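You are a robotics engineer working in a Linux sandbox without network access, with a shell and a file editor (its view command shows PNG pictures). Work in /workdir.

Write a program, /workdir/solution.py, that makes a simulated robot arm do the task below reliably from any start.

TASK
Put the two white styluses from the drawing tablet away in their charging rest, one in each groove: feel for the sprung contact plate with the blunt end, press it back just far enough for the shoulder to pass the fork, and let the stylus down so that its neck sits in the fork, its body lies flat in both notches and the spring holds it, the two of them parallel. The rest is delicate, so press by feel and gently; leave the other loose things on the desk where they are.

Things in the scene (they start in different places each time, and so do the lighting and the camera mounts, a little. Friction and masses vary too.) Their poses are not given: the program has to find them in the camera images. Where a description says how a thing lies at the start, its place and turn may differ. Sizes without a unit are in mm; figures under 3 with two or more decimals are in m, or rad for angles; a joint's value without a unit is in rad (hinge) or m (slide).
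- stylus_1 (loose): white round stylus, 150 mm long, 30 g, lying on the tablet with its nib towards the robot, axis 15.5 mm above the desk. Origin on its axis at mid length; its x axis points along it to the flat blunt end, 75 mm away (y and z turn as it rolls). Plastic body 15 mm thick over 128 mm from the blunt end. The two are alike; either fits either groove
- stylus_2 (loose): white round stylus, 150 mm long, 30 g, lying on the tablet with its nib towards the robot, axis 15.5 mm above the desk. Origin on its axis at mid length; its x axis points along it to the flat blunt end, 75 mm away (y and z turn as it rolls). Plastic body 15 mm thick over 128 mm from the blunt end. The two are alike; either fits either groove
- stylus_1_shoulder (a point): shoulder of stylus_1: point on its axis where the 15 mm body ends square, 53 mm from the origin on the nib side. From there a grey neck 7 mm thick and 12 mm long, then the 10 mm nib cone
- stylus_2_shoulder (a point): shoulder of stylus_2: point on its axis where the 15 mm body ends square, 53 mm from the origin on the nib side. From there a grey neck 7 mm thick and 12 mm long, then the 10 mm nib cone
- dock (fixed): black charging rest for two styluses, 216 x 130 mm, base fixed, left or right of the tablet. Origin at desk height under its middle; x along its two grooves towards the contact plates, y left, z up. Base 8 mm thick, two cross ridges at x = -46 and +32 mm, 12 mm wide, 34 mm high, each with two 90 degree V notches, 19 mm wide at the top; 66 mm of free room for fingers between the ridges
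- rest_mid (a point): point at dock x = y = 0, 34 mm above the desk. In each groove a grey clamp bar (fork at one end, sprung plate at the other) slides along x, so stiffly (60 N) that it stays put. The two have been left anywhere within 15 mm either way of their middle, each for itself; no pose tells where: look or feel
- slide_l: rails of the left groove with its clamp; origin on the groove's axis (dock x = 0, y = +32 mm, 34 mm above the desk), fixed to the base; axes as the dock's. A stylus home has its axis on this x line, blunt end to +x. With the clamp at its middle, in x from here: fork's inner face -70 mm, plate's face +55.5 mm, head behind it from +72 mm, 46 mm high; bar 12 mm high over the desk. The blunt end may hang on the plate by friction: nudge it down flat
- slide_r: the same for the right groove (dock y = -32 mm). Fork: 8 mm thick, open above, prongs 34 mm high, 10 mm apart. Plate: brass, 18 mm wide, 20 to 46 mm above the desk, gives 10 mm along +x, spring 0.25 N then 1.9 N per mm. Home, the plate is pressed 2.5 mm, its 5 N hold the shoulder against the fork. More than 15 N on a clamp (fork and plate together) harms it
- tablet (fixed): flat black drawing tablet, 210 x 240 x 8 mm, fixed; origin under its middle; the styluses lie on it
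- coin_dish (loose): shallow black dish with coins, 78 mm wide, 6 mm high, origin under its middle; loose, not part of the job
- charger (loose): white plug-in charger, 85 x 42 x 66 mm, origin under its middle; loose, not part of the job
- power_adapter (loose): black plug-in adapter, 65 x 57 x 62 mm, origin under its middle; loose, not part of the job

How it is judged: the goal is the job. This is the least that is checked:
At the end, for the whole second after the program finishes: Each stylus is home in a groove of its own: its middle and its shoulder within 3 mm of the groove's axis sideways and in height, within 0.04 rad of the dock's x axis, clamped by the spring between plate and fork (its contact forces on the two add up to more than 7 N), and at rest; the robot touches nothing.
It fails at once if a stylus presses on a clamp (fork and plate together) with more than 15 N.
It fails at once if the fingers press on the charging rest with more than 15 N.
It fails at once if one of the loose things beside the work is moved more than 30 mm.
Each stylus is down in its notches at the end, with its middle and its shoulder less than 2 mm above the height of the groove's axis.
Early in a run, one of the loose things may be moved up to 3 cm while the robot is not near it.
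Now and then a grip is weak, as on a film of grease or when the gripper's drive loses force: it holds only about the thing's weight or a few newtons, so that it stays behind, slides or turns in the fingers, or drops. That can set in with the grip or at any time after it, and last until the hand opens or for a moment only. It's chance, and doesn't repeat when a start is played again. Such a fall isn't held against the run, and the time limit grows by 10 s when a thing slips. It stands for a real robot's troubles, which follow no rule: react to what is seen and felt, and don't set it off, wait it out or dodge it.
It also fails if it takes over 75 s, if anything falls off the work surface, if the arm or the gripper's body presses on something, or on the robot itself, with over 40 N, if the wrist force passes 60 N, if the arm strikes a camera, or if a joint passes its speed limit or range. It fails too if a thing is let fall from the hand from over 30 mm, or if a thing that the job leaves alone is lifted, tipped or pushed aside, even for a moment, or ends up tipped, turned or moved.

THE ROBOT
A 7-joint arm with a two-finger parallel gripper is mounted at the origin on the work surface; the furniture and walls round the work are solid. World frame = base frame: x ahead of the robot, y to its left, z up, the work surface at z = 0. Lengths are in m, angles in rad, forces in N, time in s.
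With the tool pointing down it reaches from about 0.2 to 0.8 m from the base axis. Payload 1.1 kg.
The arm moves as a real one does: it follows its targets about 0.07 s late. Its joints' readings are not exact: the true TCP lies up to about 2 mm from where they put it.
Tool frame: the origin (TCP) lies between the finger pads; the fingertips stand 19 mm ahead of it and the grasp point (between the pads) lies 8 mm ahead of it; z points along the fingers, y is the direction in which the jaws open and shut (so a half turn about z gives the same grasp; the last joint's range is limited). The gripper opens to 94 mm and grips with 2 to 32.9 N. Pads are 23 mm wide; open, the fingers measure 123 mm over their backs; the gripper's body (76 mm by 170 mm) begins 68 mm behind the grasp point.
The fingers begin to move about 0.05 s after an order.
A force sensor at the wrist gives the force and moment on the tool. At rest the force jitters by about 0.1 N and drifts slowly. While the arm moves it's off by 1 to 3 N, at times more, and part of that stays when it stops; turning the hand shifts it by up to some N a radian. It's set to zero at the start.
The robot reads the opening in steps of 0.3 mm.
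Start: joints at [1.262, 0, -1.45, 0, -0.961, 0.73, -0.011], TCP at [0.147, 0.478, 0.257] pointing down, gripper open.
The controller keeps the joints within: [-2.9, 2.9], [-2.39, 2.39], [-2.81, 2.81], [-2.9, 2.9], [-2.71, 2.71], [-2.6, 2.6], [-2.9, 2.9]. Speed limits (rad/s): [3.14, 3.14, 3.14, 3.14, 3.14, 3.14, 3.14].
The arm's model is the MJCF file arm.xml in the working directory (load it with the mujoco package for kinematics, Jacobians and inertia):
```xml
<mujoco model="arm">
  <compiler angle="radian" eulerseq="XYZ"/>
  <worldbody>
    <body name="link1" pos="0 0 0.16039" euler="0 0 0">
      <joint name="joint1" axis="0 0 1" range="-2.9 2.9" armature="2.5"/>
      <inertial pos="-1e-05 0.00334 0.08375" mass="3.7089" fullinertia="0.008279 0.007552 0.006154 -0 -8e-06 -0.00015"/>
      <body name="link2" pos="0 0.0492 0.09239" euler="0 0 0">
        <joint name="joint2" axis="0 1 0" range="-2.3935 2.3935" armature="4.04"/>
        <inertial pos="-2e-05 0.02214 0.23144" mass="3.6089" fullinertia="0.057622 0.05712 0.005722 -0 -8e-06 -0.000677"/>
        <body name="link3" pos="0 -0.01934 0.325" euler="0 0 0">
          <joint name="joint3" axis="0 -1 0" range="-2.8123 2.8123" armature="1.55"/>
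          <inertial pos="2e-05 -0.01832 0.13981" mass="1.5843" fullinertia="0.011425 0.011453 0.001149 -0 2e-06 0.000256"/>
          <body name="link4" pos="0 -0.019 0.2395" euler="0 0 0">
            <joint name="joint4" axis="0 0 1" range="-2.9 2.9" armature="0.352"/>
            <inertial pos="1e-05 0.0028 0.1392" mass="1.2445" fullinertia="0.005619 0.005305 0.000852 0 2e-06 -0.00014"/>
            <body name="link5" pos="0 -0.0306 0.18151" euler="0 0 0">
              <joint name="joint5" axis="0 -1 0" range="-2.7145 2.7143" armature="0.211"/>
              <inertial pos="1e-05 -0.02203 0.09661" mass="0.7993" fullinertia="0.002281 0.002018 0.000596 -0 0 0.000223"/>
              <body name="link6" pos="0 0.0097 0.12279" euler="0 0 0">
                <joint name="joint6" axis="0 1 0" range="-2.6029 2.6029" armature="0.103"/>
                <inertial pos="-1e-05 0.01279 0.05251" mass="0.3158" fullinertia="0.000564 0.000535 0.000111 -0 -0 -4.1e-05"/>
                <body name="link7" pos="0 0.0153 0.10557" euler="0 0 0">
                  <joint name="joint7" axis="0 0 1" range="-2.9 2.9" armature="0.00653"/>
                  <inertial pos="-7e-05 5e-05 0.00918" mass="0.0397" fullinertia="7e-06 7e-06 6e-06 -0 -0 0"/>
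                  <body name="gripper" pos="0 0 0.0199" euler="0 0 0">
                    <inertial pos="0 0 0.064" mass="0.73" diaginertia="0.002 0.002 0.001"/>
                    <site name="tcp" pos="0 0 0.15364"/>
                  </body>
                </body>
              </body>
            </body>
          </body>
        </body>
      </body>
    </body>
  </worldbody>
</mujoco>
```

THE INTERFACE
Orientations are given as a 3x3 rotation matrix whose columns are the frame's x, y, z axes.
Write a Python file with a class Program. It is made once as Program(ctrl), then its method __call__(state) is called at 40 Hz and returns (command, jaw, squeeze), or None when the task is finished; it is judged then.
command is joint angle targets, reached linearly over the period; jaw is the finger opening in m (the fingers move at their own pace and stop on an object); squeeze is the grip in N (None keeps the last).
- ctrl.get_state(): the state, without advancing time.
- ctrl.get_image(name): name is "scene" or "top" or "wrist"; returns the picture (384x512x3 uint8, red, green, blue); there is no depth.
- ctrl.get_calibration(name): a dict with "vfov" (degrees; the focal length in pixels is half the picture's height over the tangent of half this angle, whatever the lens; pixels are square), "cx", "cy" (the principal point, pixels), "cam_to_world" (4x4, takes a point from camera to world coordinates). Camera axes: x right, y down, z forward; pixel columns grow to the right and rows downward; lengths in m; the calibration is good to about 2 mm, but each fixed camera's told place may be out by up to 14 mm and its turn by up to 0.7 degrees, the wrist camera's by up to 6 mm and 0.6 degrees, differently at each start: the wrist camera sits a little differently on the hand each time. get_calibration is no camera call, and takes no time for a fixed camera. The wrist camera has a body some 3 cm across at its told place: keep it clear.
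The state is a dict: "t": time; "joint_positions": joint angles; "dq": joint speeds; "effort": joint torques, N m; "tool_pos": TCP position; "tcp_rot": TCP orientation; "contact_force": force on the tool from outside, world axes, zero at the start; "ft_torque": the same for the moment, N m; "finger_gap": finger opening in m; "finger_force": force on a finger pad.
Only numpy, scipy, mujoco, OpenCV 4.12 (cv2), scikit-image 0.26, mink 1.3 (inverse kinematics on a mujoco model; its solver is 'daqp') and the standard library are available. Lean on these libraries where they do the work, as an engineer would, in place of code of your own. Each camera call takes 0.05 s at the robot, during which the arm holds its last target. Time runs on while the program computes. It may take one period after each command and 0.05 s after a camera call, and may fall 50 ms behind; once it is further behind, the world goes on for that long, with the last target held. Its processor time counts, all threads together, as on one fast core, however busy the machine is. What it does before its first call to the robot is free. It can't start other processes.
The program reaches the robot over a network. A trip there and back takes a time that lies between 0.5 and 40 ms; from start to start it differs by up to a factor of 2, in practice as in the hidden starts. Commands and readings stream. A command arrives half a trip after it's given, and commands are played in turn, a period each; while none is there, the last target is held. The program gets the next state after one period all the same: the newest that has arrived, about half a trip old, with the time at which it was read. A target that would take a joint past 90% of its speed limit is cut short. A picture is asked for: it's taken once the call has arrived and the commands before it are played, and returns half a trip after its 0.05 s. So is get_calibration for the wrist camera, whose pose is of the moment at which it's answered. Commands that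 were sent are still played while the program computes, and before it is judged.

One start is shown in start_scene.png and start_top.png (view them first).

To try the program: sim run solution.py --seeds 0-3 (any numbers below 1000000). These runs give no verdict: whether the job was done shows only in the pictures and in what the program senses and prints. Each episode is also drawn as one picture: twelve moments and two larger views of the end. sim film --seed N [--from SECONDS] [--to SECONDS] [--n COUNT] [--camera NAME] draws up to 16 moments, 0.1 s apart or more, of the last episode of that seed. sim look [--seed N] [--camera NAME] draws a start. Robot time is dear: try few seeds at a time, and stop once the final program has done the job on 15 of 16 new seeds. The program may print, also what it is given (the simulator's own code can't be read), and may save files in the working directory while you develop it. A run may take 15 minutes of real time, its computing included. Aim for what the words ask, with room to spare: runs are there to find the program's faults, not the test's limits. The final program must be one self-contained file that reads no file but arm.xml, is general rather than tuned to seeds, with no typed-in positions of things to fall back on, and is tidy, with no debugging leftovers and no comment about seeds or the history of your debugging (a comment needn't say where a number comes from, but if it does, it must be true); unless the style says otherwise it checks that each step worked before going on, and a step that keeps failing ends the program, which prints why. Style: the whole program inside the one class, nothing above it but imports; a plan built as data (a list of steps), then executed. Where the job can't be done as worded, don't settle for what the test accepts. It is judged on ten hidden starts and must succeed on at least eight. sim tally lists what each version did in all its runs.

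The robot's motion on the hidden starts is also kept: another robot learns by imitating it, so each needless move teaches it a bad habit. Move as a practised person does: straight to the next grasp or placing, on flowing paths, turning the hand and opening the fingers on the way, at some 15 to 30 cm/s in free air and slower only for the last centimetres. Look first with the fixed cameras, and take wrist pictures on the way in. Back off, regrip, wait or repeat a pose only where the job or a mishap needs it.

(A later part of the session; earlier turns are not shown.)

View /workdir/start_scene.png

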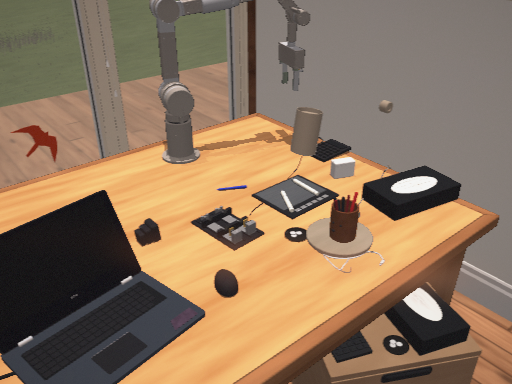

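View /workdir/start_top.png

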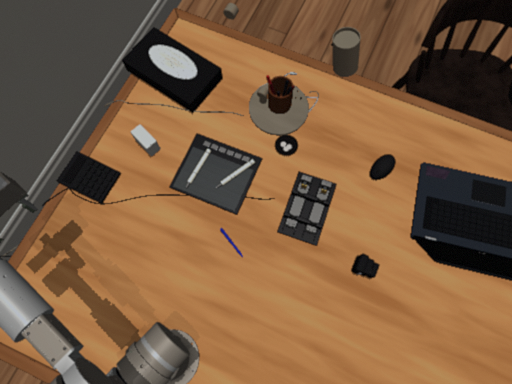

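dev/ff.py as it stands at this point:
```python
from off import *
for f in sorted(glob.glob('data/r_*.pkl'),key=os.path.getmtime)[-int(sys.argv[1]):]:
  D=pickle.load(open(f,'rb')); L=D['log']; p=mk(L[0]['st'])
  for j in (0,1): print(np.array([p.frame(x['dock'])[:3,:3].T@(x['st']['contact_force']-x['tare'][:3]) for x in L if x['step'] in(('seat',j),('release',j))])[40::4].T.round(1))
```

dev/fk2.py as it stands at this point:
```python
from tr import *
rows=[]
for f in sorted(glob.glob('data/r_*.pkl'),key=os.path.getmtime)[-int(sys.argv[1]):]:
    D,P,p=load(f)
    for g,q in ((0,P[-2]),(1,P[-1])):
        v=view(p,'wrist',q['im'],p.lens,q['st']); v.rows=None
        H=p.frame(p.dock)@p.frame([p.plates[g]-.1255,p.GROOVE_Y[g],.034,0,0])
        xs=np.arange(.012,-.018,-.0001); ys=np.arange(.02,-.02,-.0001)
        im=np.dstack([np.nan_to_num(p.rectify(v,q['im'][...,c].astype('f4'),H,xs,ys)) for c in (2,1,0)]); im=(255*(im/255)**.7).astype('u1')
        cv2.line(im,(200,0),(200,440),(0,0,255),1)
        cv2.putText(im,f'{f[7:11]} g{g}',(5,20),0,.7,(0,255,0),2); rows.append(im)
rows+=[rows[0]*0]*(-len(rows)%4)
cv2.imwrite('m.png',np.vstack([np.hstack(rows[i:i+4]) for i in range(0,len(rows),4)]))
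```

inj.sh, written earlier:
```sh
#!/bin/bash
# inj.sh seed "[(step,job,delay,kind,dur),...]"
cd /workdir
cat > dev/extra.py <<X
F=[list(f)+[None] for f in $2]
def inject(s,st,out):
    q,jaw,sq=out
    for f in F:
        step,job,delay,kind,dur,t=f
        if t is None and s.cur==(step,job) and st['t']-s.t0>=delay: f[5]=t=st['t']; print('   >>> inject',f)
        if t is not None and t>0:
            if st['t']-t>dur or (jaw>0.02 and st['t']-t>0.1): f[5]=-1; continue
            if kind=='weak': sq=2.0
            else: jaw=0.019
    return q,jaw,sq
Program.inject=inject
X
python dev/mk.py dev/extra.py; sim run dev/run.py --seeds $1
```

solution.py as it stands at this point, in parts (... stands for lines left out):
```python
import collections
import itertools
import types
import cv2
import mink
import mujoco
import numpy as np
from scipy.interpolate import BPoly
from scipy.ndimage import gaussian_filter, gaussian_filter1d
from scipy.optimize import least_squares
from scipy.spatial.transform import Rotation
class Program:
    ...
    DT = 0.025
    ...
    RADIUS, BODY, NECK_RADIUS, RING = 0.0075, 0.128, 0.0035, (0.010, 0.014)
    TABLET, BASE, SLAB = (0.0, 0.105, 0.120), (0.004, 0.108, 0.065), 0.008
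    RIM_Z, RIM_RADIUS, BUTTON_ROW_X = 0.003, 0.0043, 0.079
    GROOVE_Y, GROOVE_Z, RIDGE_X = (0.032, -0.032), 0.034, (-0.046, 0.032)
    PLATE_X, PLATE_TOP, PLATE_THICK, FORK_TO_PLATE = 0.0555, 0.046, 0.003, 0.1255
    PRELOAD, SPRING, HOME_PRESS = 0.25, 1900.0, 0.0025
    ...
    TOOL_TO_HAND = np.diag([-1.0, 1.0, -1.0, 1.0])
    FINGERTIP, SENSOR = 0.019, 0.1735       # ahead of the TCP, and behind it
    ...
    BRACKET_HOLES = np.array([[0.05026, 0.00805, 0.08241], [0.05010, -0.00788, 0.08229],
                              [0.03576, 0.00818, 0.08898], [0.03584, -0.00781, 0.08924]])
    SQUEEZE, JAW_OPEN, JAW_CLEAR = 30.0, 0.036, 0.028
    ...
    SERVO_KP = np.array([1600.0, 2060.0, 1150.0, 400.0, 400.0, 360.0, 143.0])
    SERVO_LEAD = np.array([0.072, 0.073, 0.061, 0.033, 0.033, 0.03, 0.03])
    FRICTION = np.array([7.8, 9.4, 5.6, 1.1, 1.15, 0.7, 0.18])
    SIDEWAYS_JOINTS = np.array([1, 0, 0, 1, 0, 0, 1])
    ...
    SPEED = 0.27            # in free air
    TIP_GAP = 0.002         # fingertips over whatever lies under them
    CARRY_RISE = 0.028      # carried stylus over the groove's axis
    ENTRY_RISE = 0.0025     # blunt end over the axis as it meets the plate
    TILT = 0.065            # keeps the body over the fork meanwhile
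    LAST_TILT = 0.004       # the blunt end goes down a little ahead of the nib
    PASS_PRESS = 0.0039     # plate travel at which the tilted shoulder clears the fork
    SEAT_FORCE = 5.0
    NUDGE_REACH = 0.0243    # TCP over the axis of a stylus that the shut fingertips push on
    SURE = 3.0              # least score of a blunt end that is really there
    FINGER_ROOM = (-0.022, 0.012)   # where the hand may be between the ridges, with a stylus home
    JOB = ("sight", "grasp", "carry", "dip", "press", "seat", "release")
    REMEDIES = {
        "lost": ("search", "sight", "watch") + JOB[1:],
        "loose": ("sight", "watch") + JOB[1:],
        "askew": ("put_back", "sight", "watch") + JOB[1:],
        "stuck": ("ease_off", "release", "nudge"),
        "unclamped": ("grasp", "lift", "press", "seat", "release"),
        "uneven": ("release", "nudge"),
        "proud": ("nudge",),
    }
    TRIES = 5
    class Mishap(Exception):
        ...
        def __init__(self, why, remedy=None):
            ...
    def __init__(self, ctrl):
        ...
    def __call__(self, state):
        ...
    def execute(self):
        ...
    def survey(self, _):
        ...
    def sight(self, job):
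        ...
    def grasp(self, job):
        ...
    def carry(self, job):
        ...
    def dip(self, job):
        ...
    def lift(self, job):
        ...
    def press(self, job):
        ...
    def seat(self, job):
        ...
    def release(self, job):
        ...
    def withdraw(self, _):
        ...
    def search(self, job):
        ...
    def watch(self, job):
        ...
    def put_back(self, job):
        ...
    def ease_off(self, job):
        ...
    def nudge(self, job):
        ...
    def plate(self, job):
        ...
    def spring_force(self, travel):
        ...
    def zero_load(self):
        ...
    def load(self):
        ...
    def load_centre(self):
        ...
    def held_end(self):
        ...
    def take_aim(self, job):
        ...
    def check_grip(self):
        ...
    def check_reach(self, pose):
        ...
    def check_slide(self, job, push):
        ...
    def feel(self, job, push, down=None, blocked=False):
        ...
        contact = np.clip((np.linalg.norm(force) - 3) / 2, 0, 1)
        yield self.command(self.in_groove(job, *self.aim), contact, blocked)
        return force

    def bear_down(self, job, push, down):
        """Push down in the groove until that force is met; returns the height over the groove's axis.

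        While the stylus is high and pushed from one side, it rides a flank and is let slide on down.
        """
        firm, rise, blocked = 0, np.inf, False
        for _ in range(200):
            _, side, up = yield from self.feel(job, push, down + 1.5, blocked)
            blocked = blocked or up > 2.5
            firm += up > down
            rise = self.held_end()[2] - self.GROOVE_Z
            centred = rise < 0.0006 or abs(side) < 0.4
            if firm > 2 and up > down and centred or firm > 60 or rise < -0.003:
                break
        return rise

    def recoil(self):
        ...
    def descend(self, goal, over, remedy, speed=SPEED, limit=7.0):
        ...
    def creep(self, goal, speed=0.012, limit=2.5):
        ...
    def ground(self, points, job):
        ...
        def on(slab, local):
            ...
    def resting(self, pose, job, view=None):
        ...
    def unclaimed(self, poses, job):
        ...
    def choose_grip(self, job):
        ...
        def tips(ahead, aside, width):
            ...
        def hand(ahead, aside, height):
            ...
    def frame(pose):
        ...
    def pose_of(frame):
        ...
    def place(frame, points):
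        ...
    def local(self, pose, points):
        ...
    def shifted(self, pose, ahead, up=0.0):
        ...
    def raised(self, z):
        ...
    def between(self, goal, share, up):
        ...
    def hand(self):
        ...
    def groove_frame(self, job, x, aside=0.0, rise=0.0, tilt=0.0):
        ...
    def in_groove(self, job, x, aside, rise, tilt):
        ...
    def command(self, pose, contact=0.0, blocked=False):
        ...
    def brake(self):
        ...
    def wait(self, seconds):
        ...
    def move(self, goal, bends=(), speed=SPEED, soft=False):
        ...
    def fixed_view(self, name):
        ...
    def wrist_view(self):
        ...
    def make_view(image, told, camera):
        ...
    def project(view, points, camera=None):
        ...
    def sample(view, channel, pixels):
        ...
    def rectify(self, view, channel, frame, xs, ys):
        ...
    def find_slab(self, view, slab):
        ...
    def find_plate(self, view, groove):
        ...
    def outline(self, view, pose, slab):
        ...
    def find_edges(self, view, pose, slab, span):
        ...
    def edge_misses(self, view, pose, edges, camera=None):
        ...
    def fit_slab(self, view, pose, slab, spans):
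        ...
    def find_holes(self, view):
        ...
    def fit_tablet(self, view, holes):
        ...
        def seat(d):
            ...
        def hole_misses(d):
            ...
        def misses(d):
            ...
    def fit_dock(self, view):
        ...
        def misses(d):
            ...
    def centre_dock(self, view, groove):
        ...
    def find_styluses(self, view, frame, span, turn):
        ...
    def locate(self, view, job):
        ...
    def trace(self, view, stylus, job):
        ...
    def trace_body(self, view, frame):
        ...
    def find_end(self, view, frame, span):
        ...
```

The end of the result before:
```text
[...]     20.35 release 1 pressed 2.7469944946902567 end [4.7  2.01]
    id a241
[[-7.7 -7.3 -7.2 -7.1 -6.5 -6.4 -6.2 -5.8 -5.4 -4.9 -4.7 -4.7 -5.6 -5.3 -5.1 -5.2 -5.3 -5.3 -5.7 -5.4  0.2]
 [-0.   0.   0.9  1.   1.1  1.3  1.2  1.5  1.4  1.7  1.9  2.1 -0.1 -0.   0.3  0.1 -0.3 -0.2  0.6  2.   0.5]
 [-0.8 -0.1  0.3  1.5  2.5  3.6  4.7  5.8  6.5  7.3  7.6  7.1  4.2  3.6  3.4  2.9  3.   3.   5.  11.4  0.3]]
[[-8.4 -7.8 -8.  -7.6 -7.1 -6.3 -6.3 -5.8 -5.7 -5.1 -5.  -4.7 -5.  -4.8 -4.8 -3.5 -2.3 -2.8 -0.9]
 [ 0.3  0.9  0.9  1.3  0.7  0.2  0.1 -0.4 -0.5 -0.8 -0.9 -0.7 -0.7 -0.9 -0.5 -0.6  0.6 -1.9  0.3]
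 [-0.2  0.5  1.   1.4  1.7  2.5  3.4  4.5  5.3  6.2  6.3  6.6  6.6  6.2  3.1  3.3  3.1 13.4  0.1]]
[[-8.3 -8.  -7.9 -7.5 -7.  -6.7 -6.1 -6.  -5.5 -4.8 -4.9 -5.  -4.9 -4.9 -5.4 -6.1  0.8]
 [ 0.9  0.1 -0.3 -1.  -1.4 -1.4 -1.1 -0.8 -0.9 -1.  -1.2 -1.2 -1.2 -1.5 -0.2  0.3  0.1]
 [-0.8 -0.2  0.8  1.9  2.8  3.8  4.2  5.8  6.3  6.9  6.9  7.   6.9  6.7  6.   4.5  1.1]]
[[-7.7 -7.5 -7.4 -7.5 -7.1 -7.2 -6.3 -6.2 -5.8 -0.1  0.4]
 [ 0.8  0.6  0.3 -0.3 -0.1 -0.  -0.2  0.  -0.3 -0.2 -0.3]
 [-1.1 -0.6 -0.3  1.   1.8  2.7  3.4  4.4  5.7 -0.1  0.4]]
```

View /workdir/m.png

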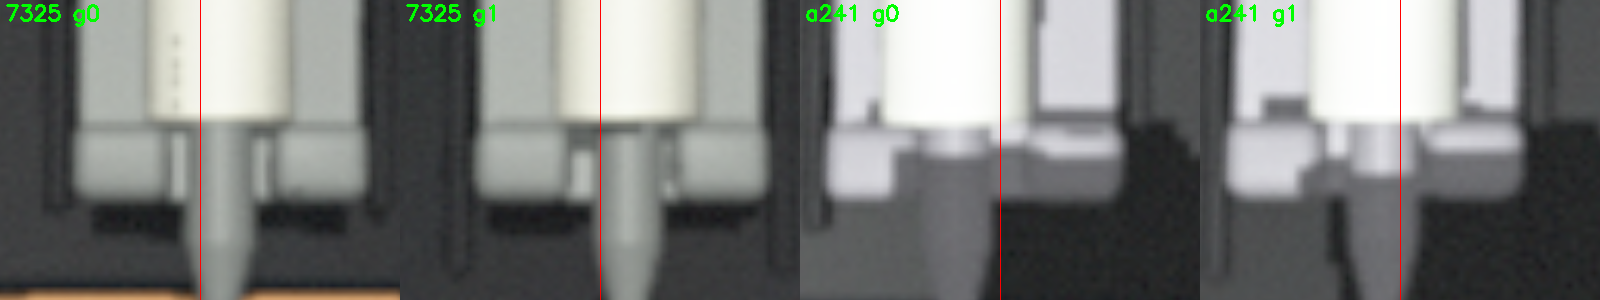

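```bash
cd /workdir; python - <<'E'
s=open('solution.py').read()
def R(a,b):
    global s
    assert s.count(a)==1,a
    s=s.replace(a,b)
R("While the stylus is high and pushed from one side, it rides a flank and is let slide on down.","A stylus that is still high may ride one flank of the notches: it gets time to slide on down.")
R("_, side, up = yield from self.feel(job, push, down + 1.5, blocked)","_, _, up = yield from self.feel(job, push, down + 1.5, blocked)")
R("""            centred = rise < 0.0006 or abs(side) < 0.4
            if firm > 2 and up > down and centred or firm > 60 or rise < -0.003:
""","""            if firm > 2 and rise < 0.0007 or firm > 55 or rise < -0.003:
""")
open('solution.py','w').write(s)
E
python dev/mk.py dev/off_y.py; sim run dev/run.py --seeds 18 | grep -E 'seed .*ran|peaks|seat|press|fail|id |WEAK|bear|release|nudge'; cp dev/extra.py dev/e0.py; dev/inj.sh 19 "[('seat',0,0.8,'weak',99),('seat',1,1.2,'weak',99)]" | grep -E 'seed .*ran|peaks|seat|press|fail|id |WEAK|bear|release|nudge'; cd dev; python ff.py 2; python fk2.py 2
```

View /workdir/m.png

```text
seed 18: ran (25.97 s, 0.37 s of it while the program computed)
  peaks (forces smoothed over 0.04 s; joint_speed as a share of its limit): {'wrist_N': 12.51, 'joint_speed': 0.26}
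    8.60 press 0 end [47.77 31.74 35.6  -0.1  69.65] felt-seen -0.23 F [-7.24  0.53  0.81] cop 99
         bear 0.66 cop -18
    11.53 seat 0 end [47.47 31.14 34.66  0.4   0.73] felt-seen 0.69 F [-4.92 -0.74  7.22] cop -18
    11.72 release 0 pressed 2.4675985770643907 end [4.29 1.81]
    18.68 press 1 end [ 53.56 -31.95  35.46   1.01  69.67] felt-seen 0.04 F [-7.48  0.42  0.63] cop 116
         bear 0.68 cop -5
    21.62 seat 1 end [ 53.56 -31.7   34.68  -0.08   3.02] felt-seen 1.17 F [-5.33  1.39 11.01] cop -5
    21.82 release 1 pressed 2.8480799883161545 end [4.65 2.07]
    id 5f02
seed 19: ran (28.97 s, 0.38 s of it while the program computed)
  peaks (forces smoothed over 0.04 s; joint_speed as a share of its limit): {'wrist_N': 10.59, 'joint_speed': 0.24}
    8.20 press 0 end [55.15 31.59 35.47 -0.87 70.12] felt-seen -0.13 F [-7.34 -0.85  1.1 ] cop 113
       >>> inject ['seat', 0, 0.8, 'weak', 99, 9.0]
    9.05 seat 0 end [59.   32.73 37.65  0.96  3.24] felt-seen 5.53 F [-3.9   0.26 -0.65] cop 23  WEAK 2.0
    'seat' failed: the stylus slides in the fingers
    9.53 release 0 pressed 2.3943297036414095 end [4.73 1.29]
         bear 0.6 cop -10
    12.62 nudge 0 end [-6.4  31.19 46.7  -0.47 -0.83] felt-seen -57.81 F [0.01 0.07 0.01] cop -37
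    19.12 press 1 end [ 69.74 -31.86  35.48  -0.22  70.55] felt-seen -0.56 F [-7.41  0.66  1.09] cop 119
       >>> inject ['seat', 1, 1.2, 'weak', 99, 20.3417]
         bear -3.11 cop -5
    21.34 seat 1 end [ 75.56 -31.92  30.89   0.8    6.07] felt-seen 8.31 F [-1.62 -1.89  3.35] cop -5  WEAK 2.0
    'seat' failed: the stylus was not felt to lie in both notches
    21.54 release 1 pressed 2.402615385181592 end [4.7  1.82]
         bear 0.14 cop -1
    24.69 nudge 1 end [ -5.61 -30.89  45.89   1.12  -1.4 ] felt-seen -71.91 F [ 0.2   0.24 -0.26] cop -17
    id ce23
[[-8.3 -7.9 -7.8 -7.4 -6.9 -6.8 -6.2 -5.9 -5.6 -4.6 -4.7 -4.7 -4.7 -5.9 -6.2 -5.2 -5.1 -5.9 -5.5 -4.8  1.8  0.3]
 [-0.  -0.4 -0.1 -1.2 -1.3 -1.3 -1.2 -1.  -1.2 -1.4 -1.5 -1.5 -1.4  0.7  0.1 -0.   0.2  0.8  0.5 -0.5  1.1  0.3]
 [-0.5  0.1  0.5  2.1  2.7  3.9  4.3  5.5  6.4  7.   7.   7.   7.   4.1  3.   5.   5.   2.9  2.1  6.1  0.9  1. ]]
[[-8.1 -7.7 -7.5 -7.4 -7.2 -6.6 -6.5 -6.3 -6.  -5.4 -5.2 -4.9 -4.9 -4.8 -4.7 -4.6 -4.6 -3.2 -3.9 -4.8 -6.4  0.5]
 [ 0.5  0.6  0.6  0.5  0.   0.2  0.2  0.   0.3  0.2  0.3  0.5  0.6  0.2  0.7  0.4  0.4  0.9  1.5  1.7  1.4 -0. ]
 [-1.4 -1.  -0.3  0.5  1.3  2.8  3.8  5.3  6.5  7.3  7.7  7.6  7.7  7.7  7.8  7.8  7.5  6.9 10.4 10.7 11.8 -0.3]]
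[[0.2]
 [0.1]
 [0.2]]
[[-7.9 -7.6 -7.7 -3.5 -3.4 -3.5 -2.4 -3.  -2.5 -2.1 -1.5 -1.7 -1.7  1.8 -0.2]
 [ 1.4  0.4  0.3 -0.3  0.4  0.5 -0.   0.5  1.4  1.6  1.5 -0.  -1.6 -0.3  0.4]
 [-0.5  0.1  1.   0.7 -0.2 -0.2  1.4  1.6  3.5  3.6  4.   3.7  3.7  0.5  0.5]]
```

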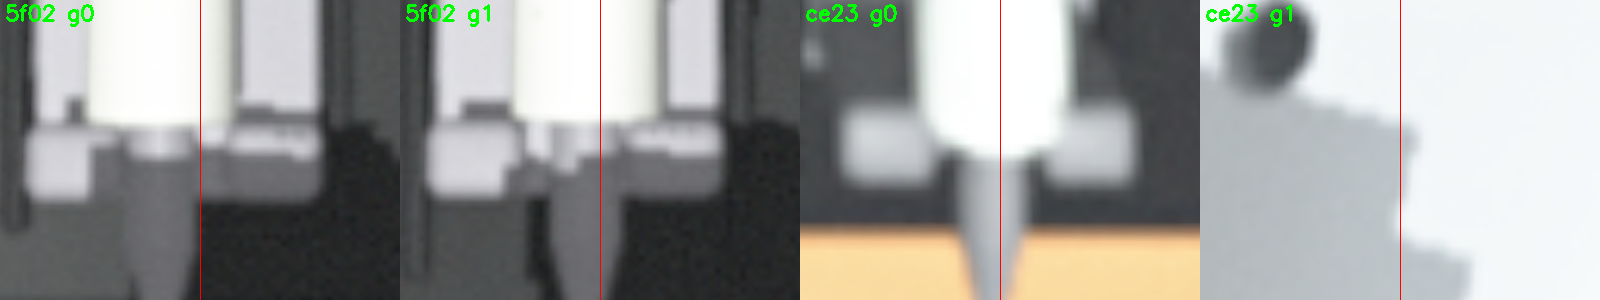

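```bash
cd /workdir; awk 'length>120' solution.py; md5sum solution.py; sim run solution.py --seeds 400-403; sim run solution.py --seeds 404-407
```

```text
c6a6ece09a3bd3a8ca1fc143145eb1c7  solution.py
seed 400: ran (22.17 s, 0.39 s of it while the program computed)
  peaks (forces smoothed over 0.04 s; joint_speed as a share of its limit): {'wrist_N': 9.99, 'joint_speed': 0.22}
seed 401: ran (23.44 s, 0.31 s of it while the program computed)
  peaks (forces smoothed over 0.04 s; joint_speed as a share of its limit): {'wrist_N': 8.65, 'joint_speed': 0.4}
  printed:
    'dip' failed: something was in the way
    'release' failed: the spring does not hold the stylus
seed 402: ran (21.73 s, 0.47 s of it while the program computed)
  peaks (forces smoothed over 0.04 s; joint_speed as a share of its limit): {'wrist_N': 8.72, 'joint_speed': 0.24}
seed 403: ran (26.14 s, 0.33 s of it while the program computed)
  peaks (forces smoothed over 0.04 s; joint_speed as a share of its limit): {'wrist_N': 10.6, 'joint_speed': 0.22}
  printed:
    'seat' failed: the stylus was not felt to lie in both notches
seed 400 drawn, picture: /workdir/pics/film_67_400.png
seed 401 drawn, picture: /workdir/pics/film_67_401.png
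seed 402 drawn, picture: /workdir/pics/film_67_402.png
seed 403 drawn, picture: /workdir/pics/film_67_403.png
4 run
seed 404: ran (21.75 s, 0.48 s of it while the program computed)
  peaks (forces smoothed over 0.04 s; joint_speed as a share of its limit): {'wrist_N': 8.45, 'joint_speed': 0.23}
seed 405: ran (21.46 s, 0.25 s of it while the program computed)
  peaks (forces smoothed over 0.04 s; joint_speed as a share of its limit): {'wrist_N': 8.55, 'joint_speed': 0.24}
seed 406: ran (21.33 s, 0.42 s of it while the program computed)
  peaks (forces smoothed over 0.04 s; joint_speed as a share of its limit): {'wrist_N': 11.1, 'joint_speed': 0.25}
seed 407: ran (21.27 s, 0.39 s of it while the program computed)
  peaks (forces smoothed over 0.04 s; joint_speed as a share of its limit): {'wrist_N': 9.34, 'joint_speed': 0.19}
seed 404 drawn, picture: /workdir/pics/film_71_404.png
seed 405 drawn, picture: /workdir/pics/film_71_405.png
seed 406 drawn, picture: /workdir/pics/film_71_406.png
seed 407 drawn, picture: /workdir/pics/film_71_407.png
4 run
```

```bash
cd /workdir; sim run solution.py --seeds 408-411; sim run solution.py --seeds 412-415; python - <<'E'
import cv2,glob,numpy as np
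I=[]
for s in range(400,416):
    g=glob.glob(f'pics/film_*_{s}.png')
    a=cv2.imread(g[0])[675:1000,60:540].copy() if g else np.zeros((325,480,3),'u1'); cv2.putText(a,str(s),(5,315),0,.8,(0,0,255),2); I.append(a)
cv2.imwrite('m.png',np.vstack([np.hstack(I[i:i+4]) for i in range(0,16,4)]))
E
sim tally | tail -3
```

View /workdir/m.png

```text
seed 408: ran (22.45 s, 0.59 s of it while the program computed)
  peaks (forces smoothed over 0.04 s; joint_speed as a share of its limit): {'wrist_N': 9.39, 'joint_speed': 0.24}
seed 409: ran (21.42 s, 0.36 s of it while the program computed)
  peaks (forces smoothed over 0.04 s; joint_speed as a share of its limit): {'wrist_N': 10.43, 'joint_speed': 0.21}
seed 410: ran (22.77 s, 0.36 s of it while the program computed)
  peaks (forces smoothed over 0.04 s; joint_speed as a share of its limit): {'wrist_N': 9.45, 'joint_speed': 0.36}
  printed:
    'dip' failed: something was in the way
    'release' failed: the spring does not hold the stylus
seed 411: ran (22.22 s, 0.34 s of it while the program computed)
  peaks (forces smoothed over 0.04 s; joint_speed as a share of its limit): {'wrist_N': 10.37, 'joint_speed': 0.23}
seed 408 drawn, picture: /workdir/pics/film_75_408.png
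seed 409 drawn, picture: /workdir/pics/film_75_409.png
seed 410 drawn, picture: /workdir/pics/film_75_410.png
seed 411 drawn, picture: /workdir/pics/film_75_411.png
4 run
seed 412: ran (20.82 s, 0.29 s of it while the program computed)
  peaks (forces smoothed over 0.04 s; joint_speed as a share of its limit): {'wrist_N': 9.83, 'joint_speed': 0.17}
seed 413: ran (21.38 s, 0.3 s of it while the program computed)
  peaks (forces smoothed over 0.04 s; joint_speed as a share of its limit): {'wrist_N': 11.65, 'joint_speed': 0.34}
seed 414: ran (21.09 s, 0.43 s of it while the program computed)
  peaks (forces smoothed over 0.04 s; joint_speed as a share of its limit): {'wrist_N': 9.54, 'joint_speed': 0.3}
seed 415: ran (21.37 s, 0.28 s of it while the program computed)
  peaks (forces smoothed over 0.04 s; joint_speed as a share of its limit): {'wrist_N': 11.39, 'joint_speed': 0.34}
seed 412 drawn, picture: /workdir/pics/film_79_412.png
seed 413 drawn, picture: /workdir/pics/film_79_413.png
seed 414 drawn, picture: /workdir/pics/film_79_414.png
seed 415 drawn, picture: /workdir/pics/film_79_415.png
4 run
version 28, dev/run.py: 1 runs, on seeds 18; peak wrist force 12 N, highest fall 0 mm, largest shift of a thing to be left alone 0 mm
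version 29, dev/run.py: 1 runs, on seeds 19; peak wrist force 11 N, highest fall 0 mm, largest shift of a thing to be left alone 0 mm
version 30, solution.py as it stands: 16 runs, on seeds 400-415; peak wrist force 12 N, highest fall 0 mm, largest shift of a thing to be left alone 0 mm
```

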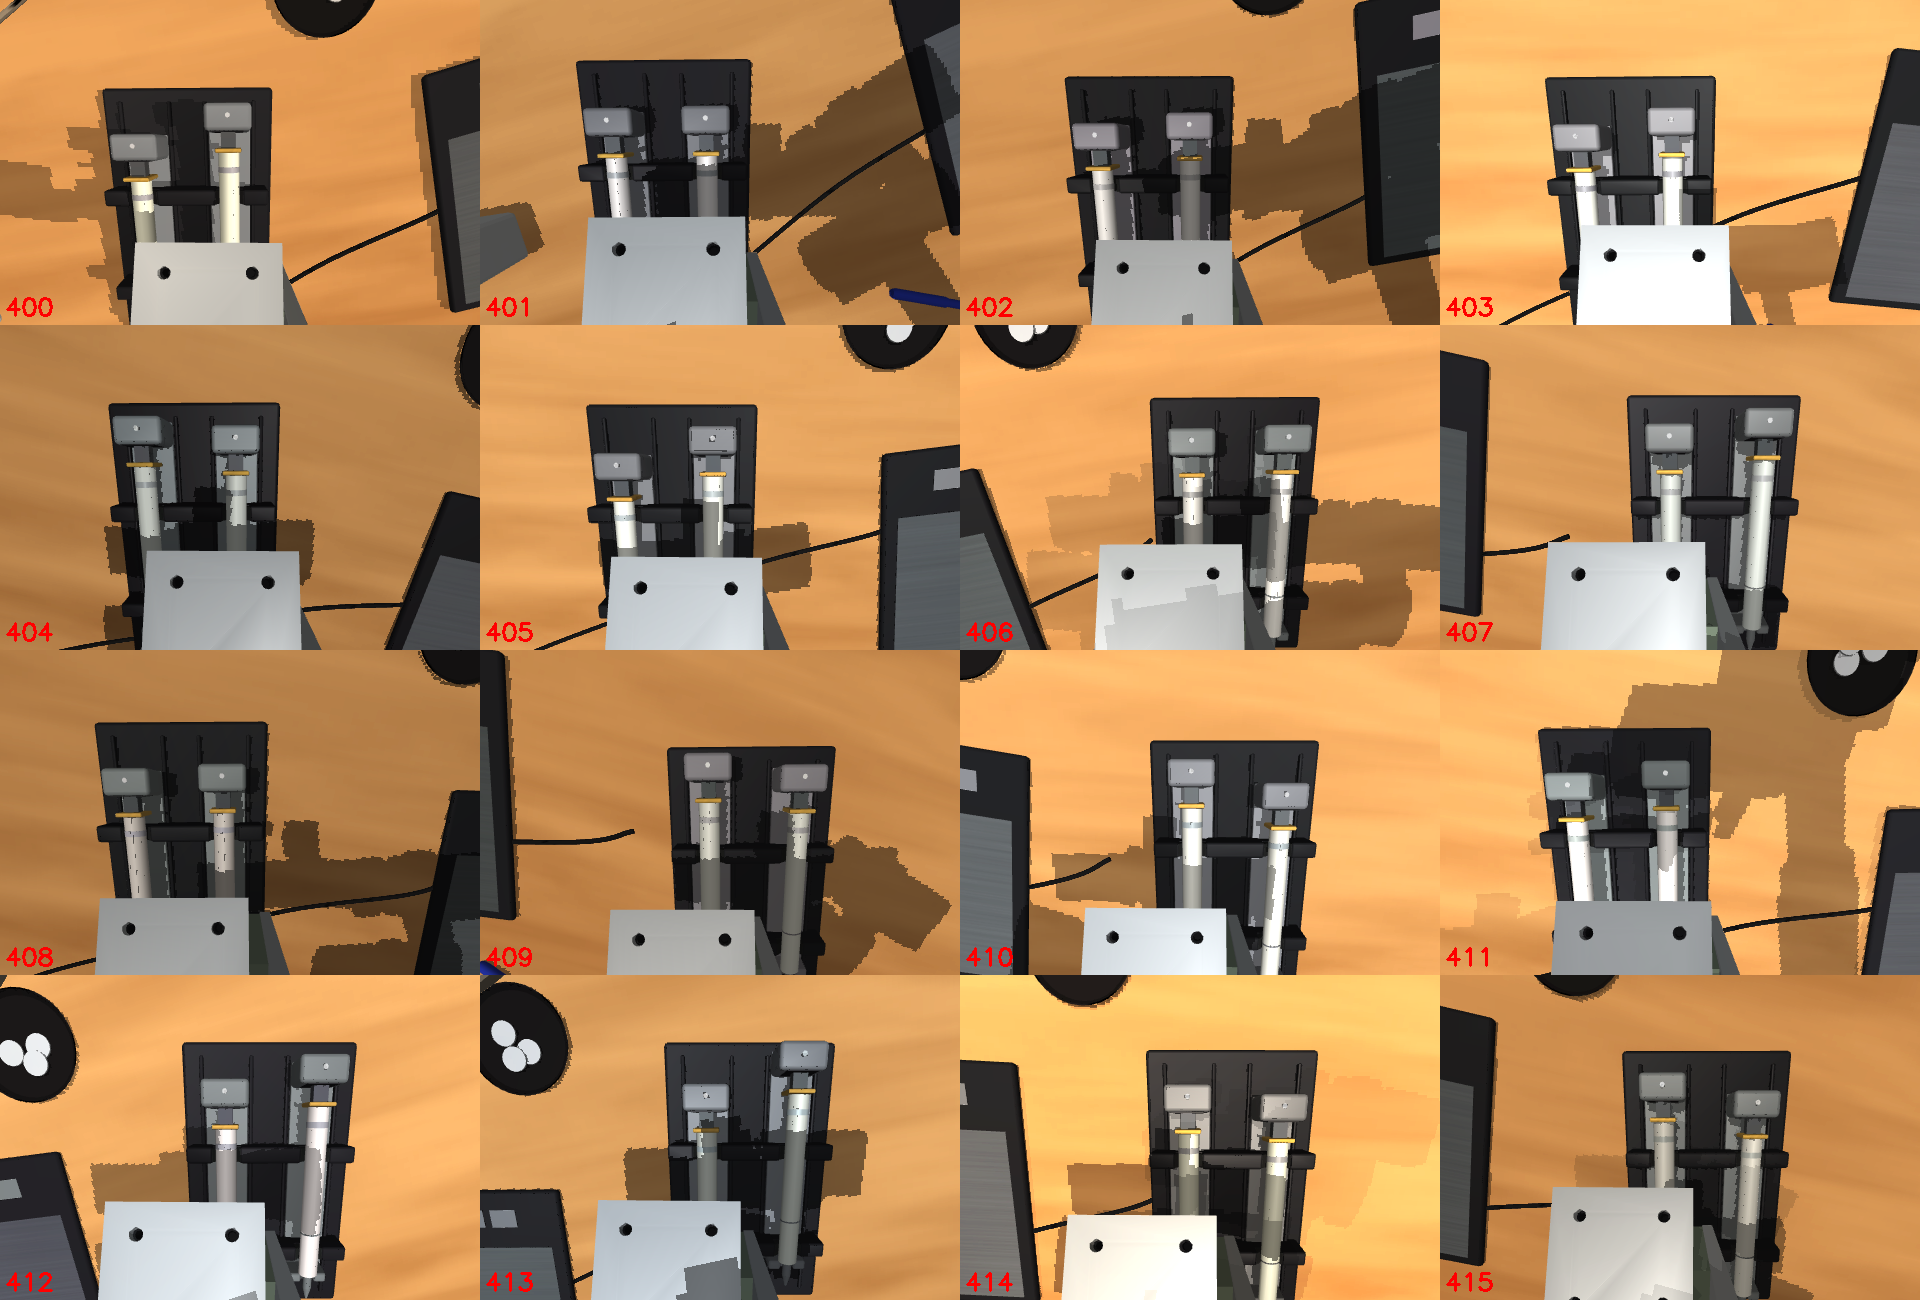

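```bash
cd /workdir; md5sum solution.py; grep -niE 'seed|debug|dbg|todo|print\(|open\(' solution.py; grep -n '#' solution.py | grep -v -- '-----'; sim tally | cut -c1-170
```

```text
c6a6ece09a3bd3a8ca1fc143145eb1c7  solution.py
120:                    print(f"Stopping: '{step}' failed for good: {mishap}")
122:                print(f"'{step}' failed: {mishap}")
25:    # Stylus, tablet and rest (m, N). A slab is (middle x, half length, half width).
33:    # Hand
35:    FINGERTIP, SENSOR = 0.019, 0.1735       # ahead of the TCP, and behind it
36:    # Holes in the camera bracket, in the hand frame: they show how the camera really sits.
41:    # Joint servos: stiffness, the lead that their damping gives, and dry friction
47:    # Technique
48:    SPEED = 0.27            # in free air
49:    TIP_GAP = 0.002         # fingertips over whatever lies under them
50:    CARRY_RISE = 0.028      # carried stylus over the groove's axis
51:    ENTRY_RISE = 0.0025     # blunt end over the axis as it meets the plate
52:    TILT = 0.065            # keeps the body over the fork meanwhile
53:    LAST_TILT = 0.004       # the blunt end goes down a little ahead of the nib
54:    PASS_PRESS = 0.0039     # plate travel at which the tilted shoulder clears the fork
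56:    NUDGE_REACH = 0.0243    # TCP over the axis of a stylus that the shut fingertips push on
57:    SURE = 3.0              # least score of a blunt end that is really there
58:    FINGER_ROOM = (-0.022, 0.012)   # where the hand may be between the ridges, with a stylus home
94:        self.held = None        # frame of the held stylus's blunt end in the hand frame
95:        self.view = None        # a wrist view that the next step can use
141:        # The stylus nearer the rest goes first, into the far groove: neither is carried over the other.
329:            # Slowly, as the shoulder may be behind the fork already and must not be pulled against it.
737:        black = np.clip(np.median(np.r_[darkest[np.isfinite(darkest)], 0]), 0, 0.4)     # flare tints it
versions 1-18: 37 runs
version 19, solution.py: 4 runs, on seeds 200-203; peak wrist force 12 N, highest fall 0 mm, largest shift of a thing to be left alone 0 mm
version 20, dev/run.py: 1 runs, on seeds 201; peak wrist force 9 N, highest fall 0 mm, largest shift of a thing to be left alone 0 mm
version 21, dev/run.py: 1 runs, on seeds 107; peak wrist force 18 N, highest fall 0 mm, largest shift of a thing to be left alone 0 mm
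version 22, dev/run.py: 4 runs, on seeds 10,15,107,201; peak wrist force 10 N, highest fall 0 mm, largest shift of a thing to be left alone 0 mm
version 23, solution.py: 8 runs, on seeds 300-307; peak wrist force 12 N, highest fall 0 mm, largest shift of a thing to be left alone 0 mm
version 24, dev/run.py: 1 runs, on seeds 301; peak wrist force 10 N, highest fall 0 mm, largest shift of a thing to be left alone 0 mm
version 25, dev/run.py: 2 runs, on seeds 17,301; peak wrist force 9 N, highest fall 0 mm, largest shift of a thing to be left alone 0 mm
version 26, dev/run.py: 1 runs, on seeds 17; peak wrist force 22 N, highest fall 0 mm, largest shift of a thing to be left alone 0 mm
version 27, dev/run.py: 2 runs, on seeds 17-18; peak wrist force 13 N, highest fall 0 mm, largest shift of a thing to be left alone 0 mm
version 28, dev/run.py: 1 runs, on seeds 18; peak wrist force 12 N, highest fall 0 mm, largest shift of a thing to be left alone 0 mm
version 29, dev/run.py: 1 runs, on seeds 19; peak wrist force 11 N, highest fall 0 mm, largest shift of a thing to be left alone 0 mm
version 30, solution.py as it stands: 16 runs, on seeds 400-415; peak wrist force 12 N, highest fall 0 mm, largest shift of a thing to be left alone 0 mm
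```

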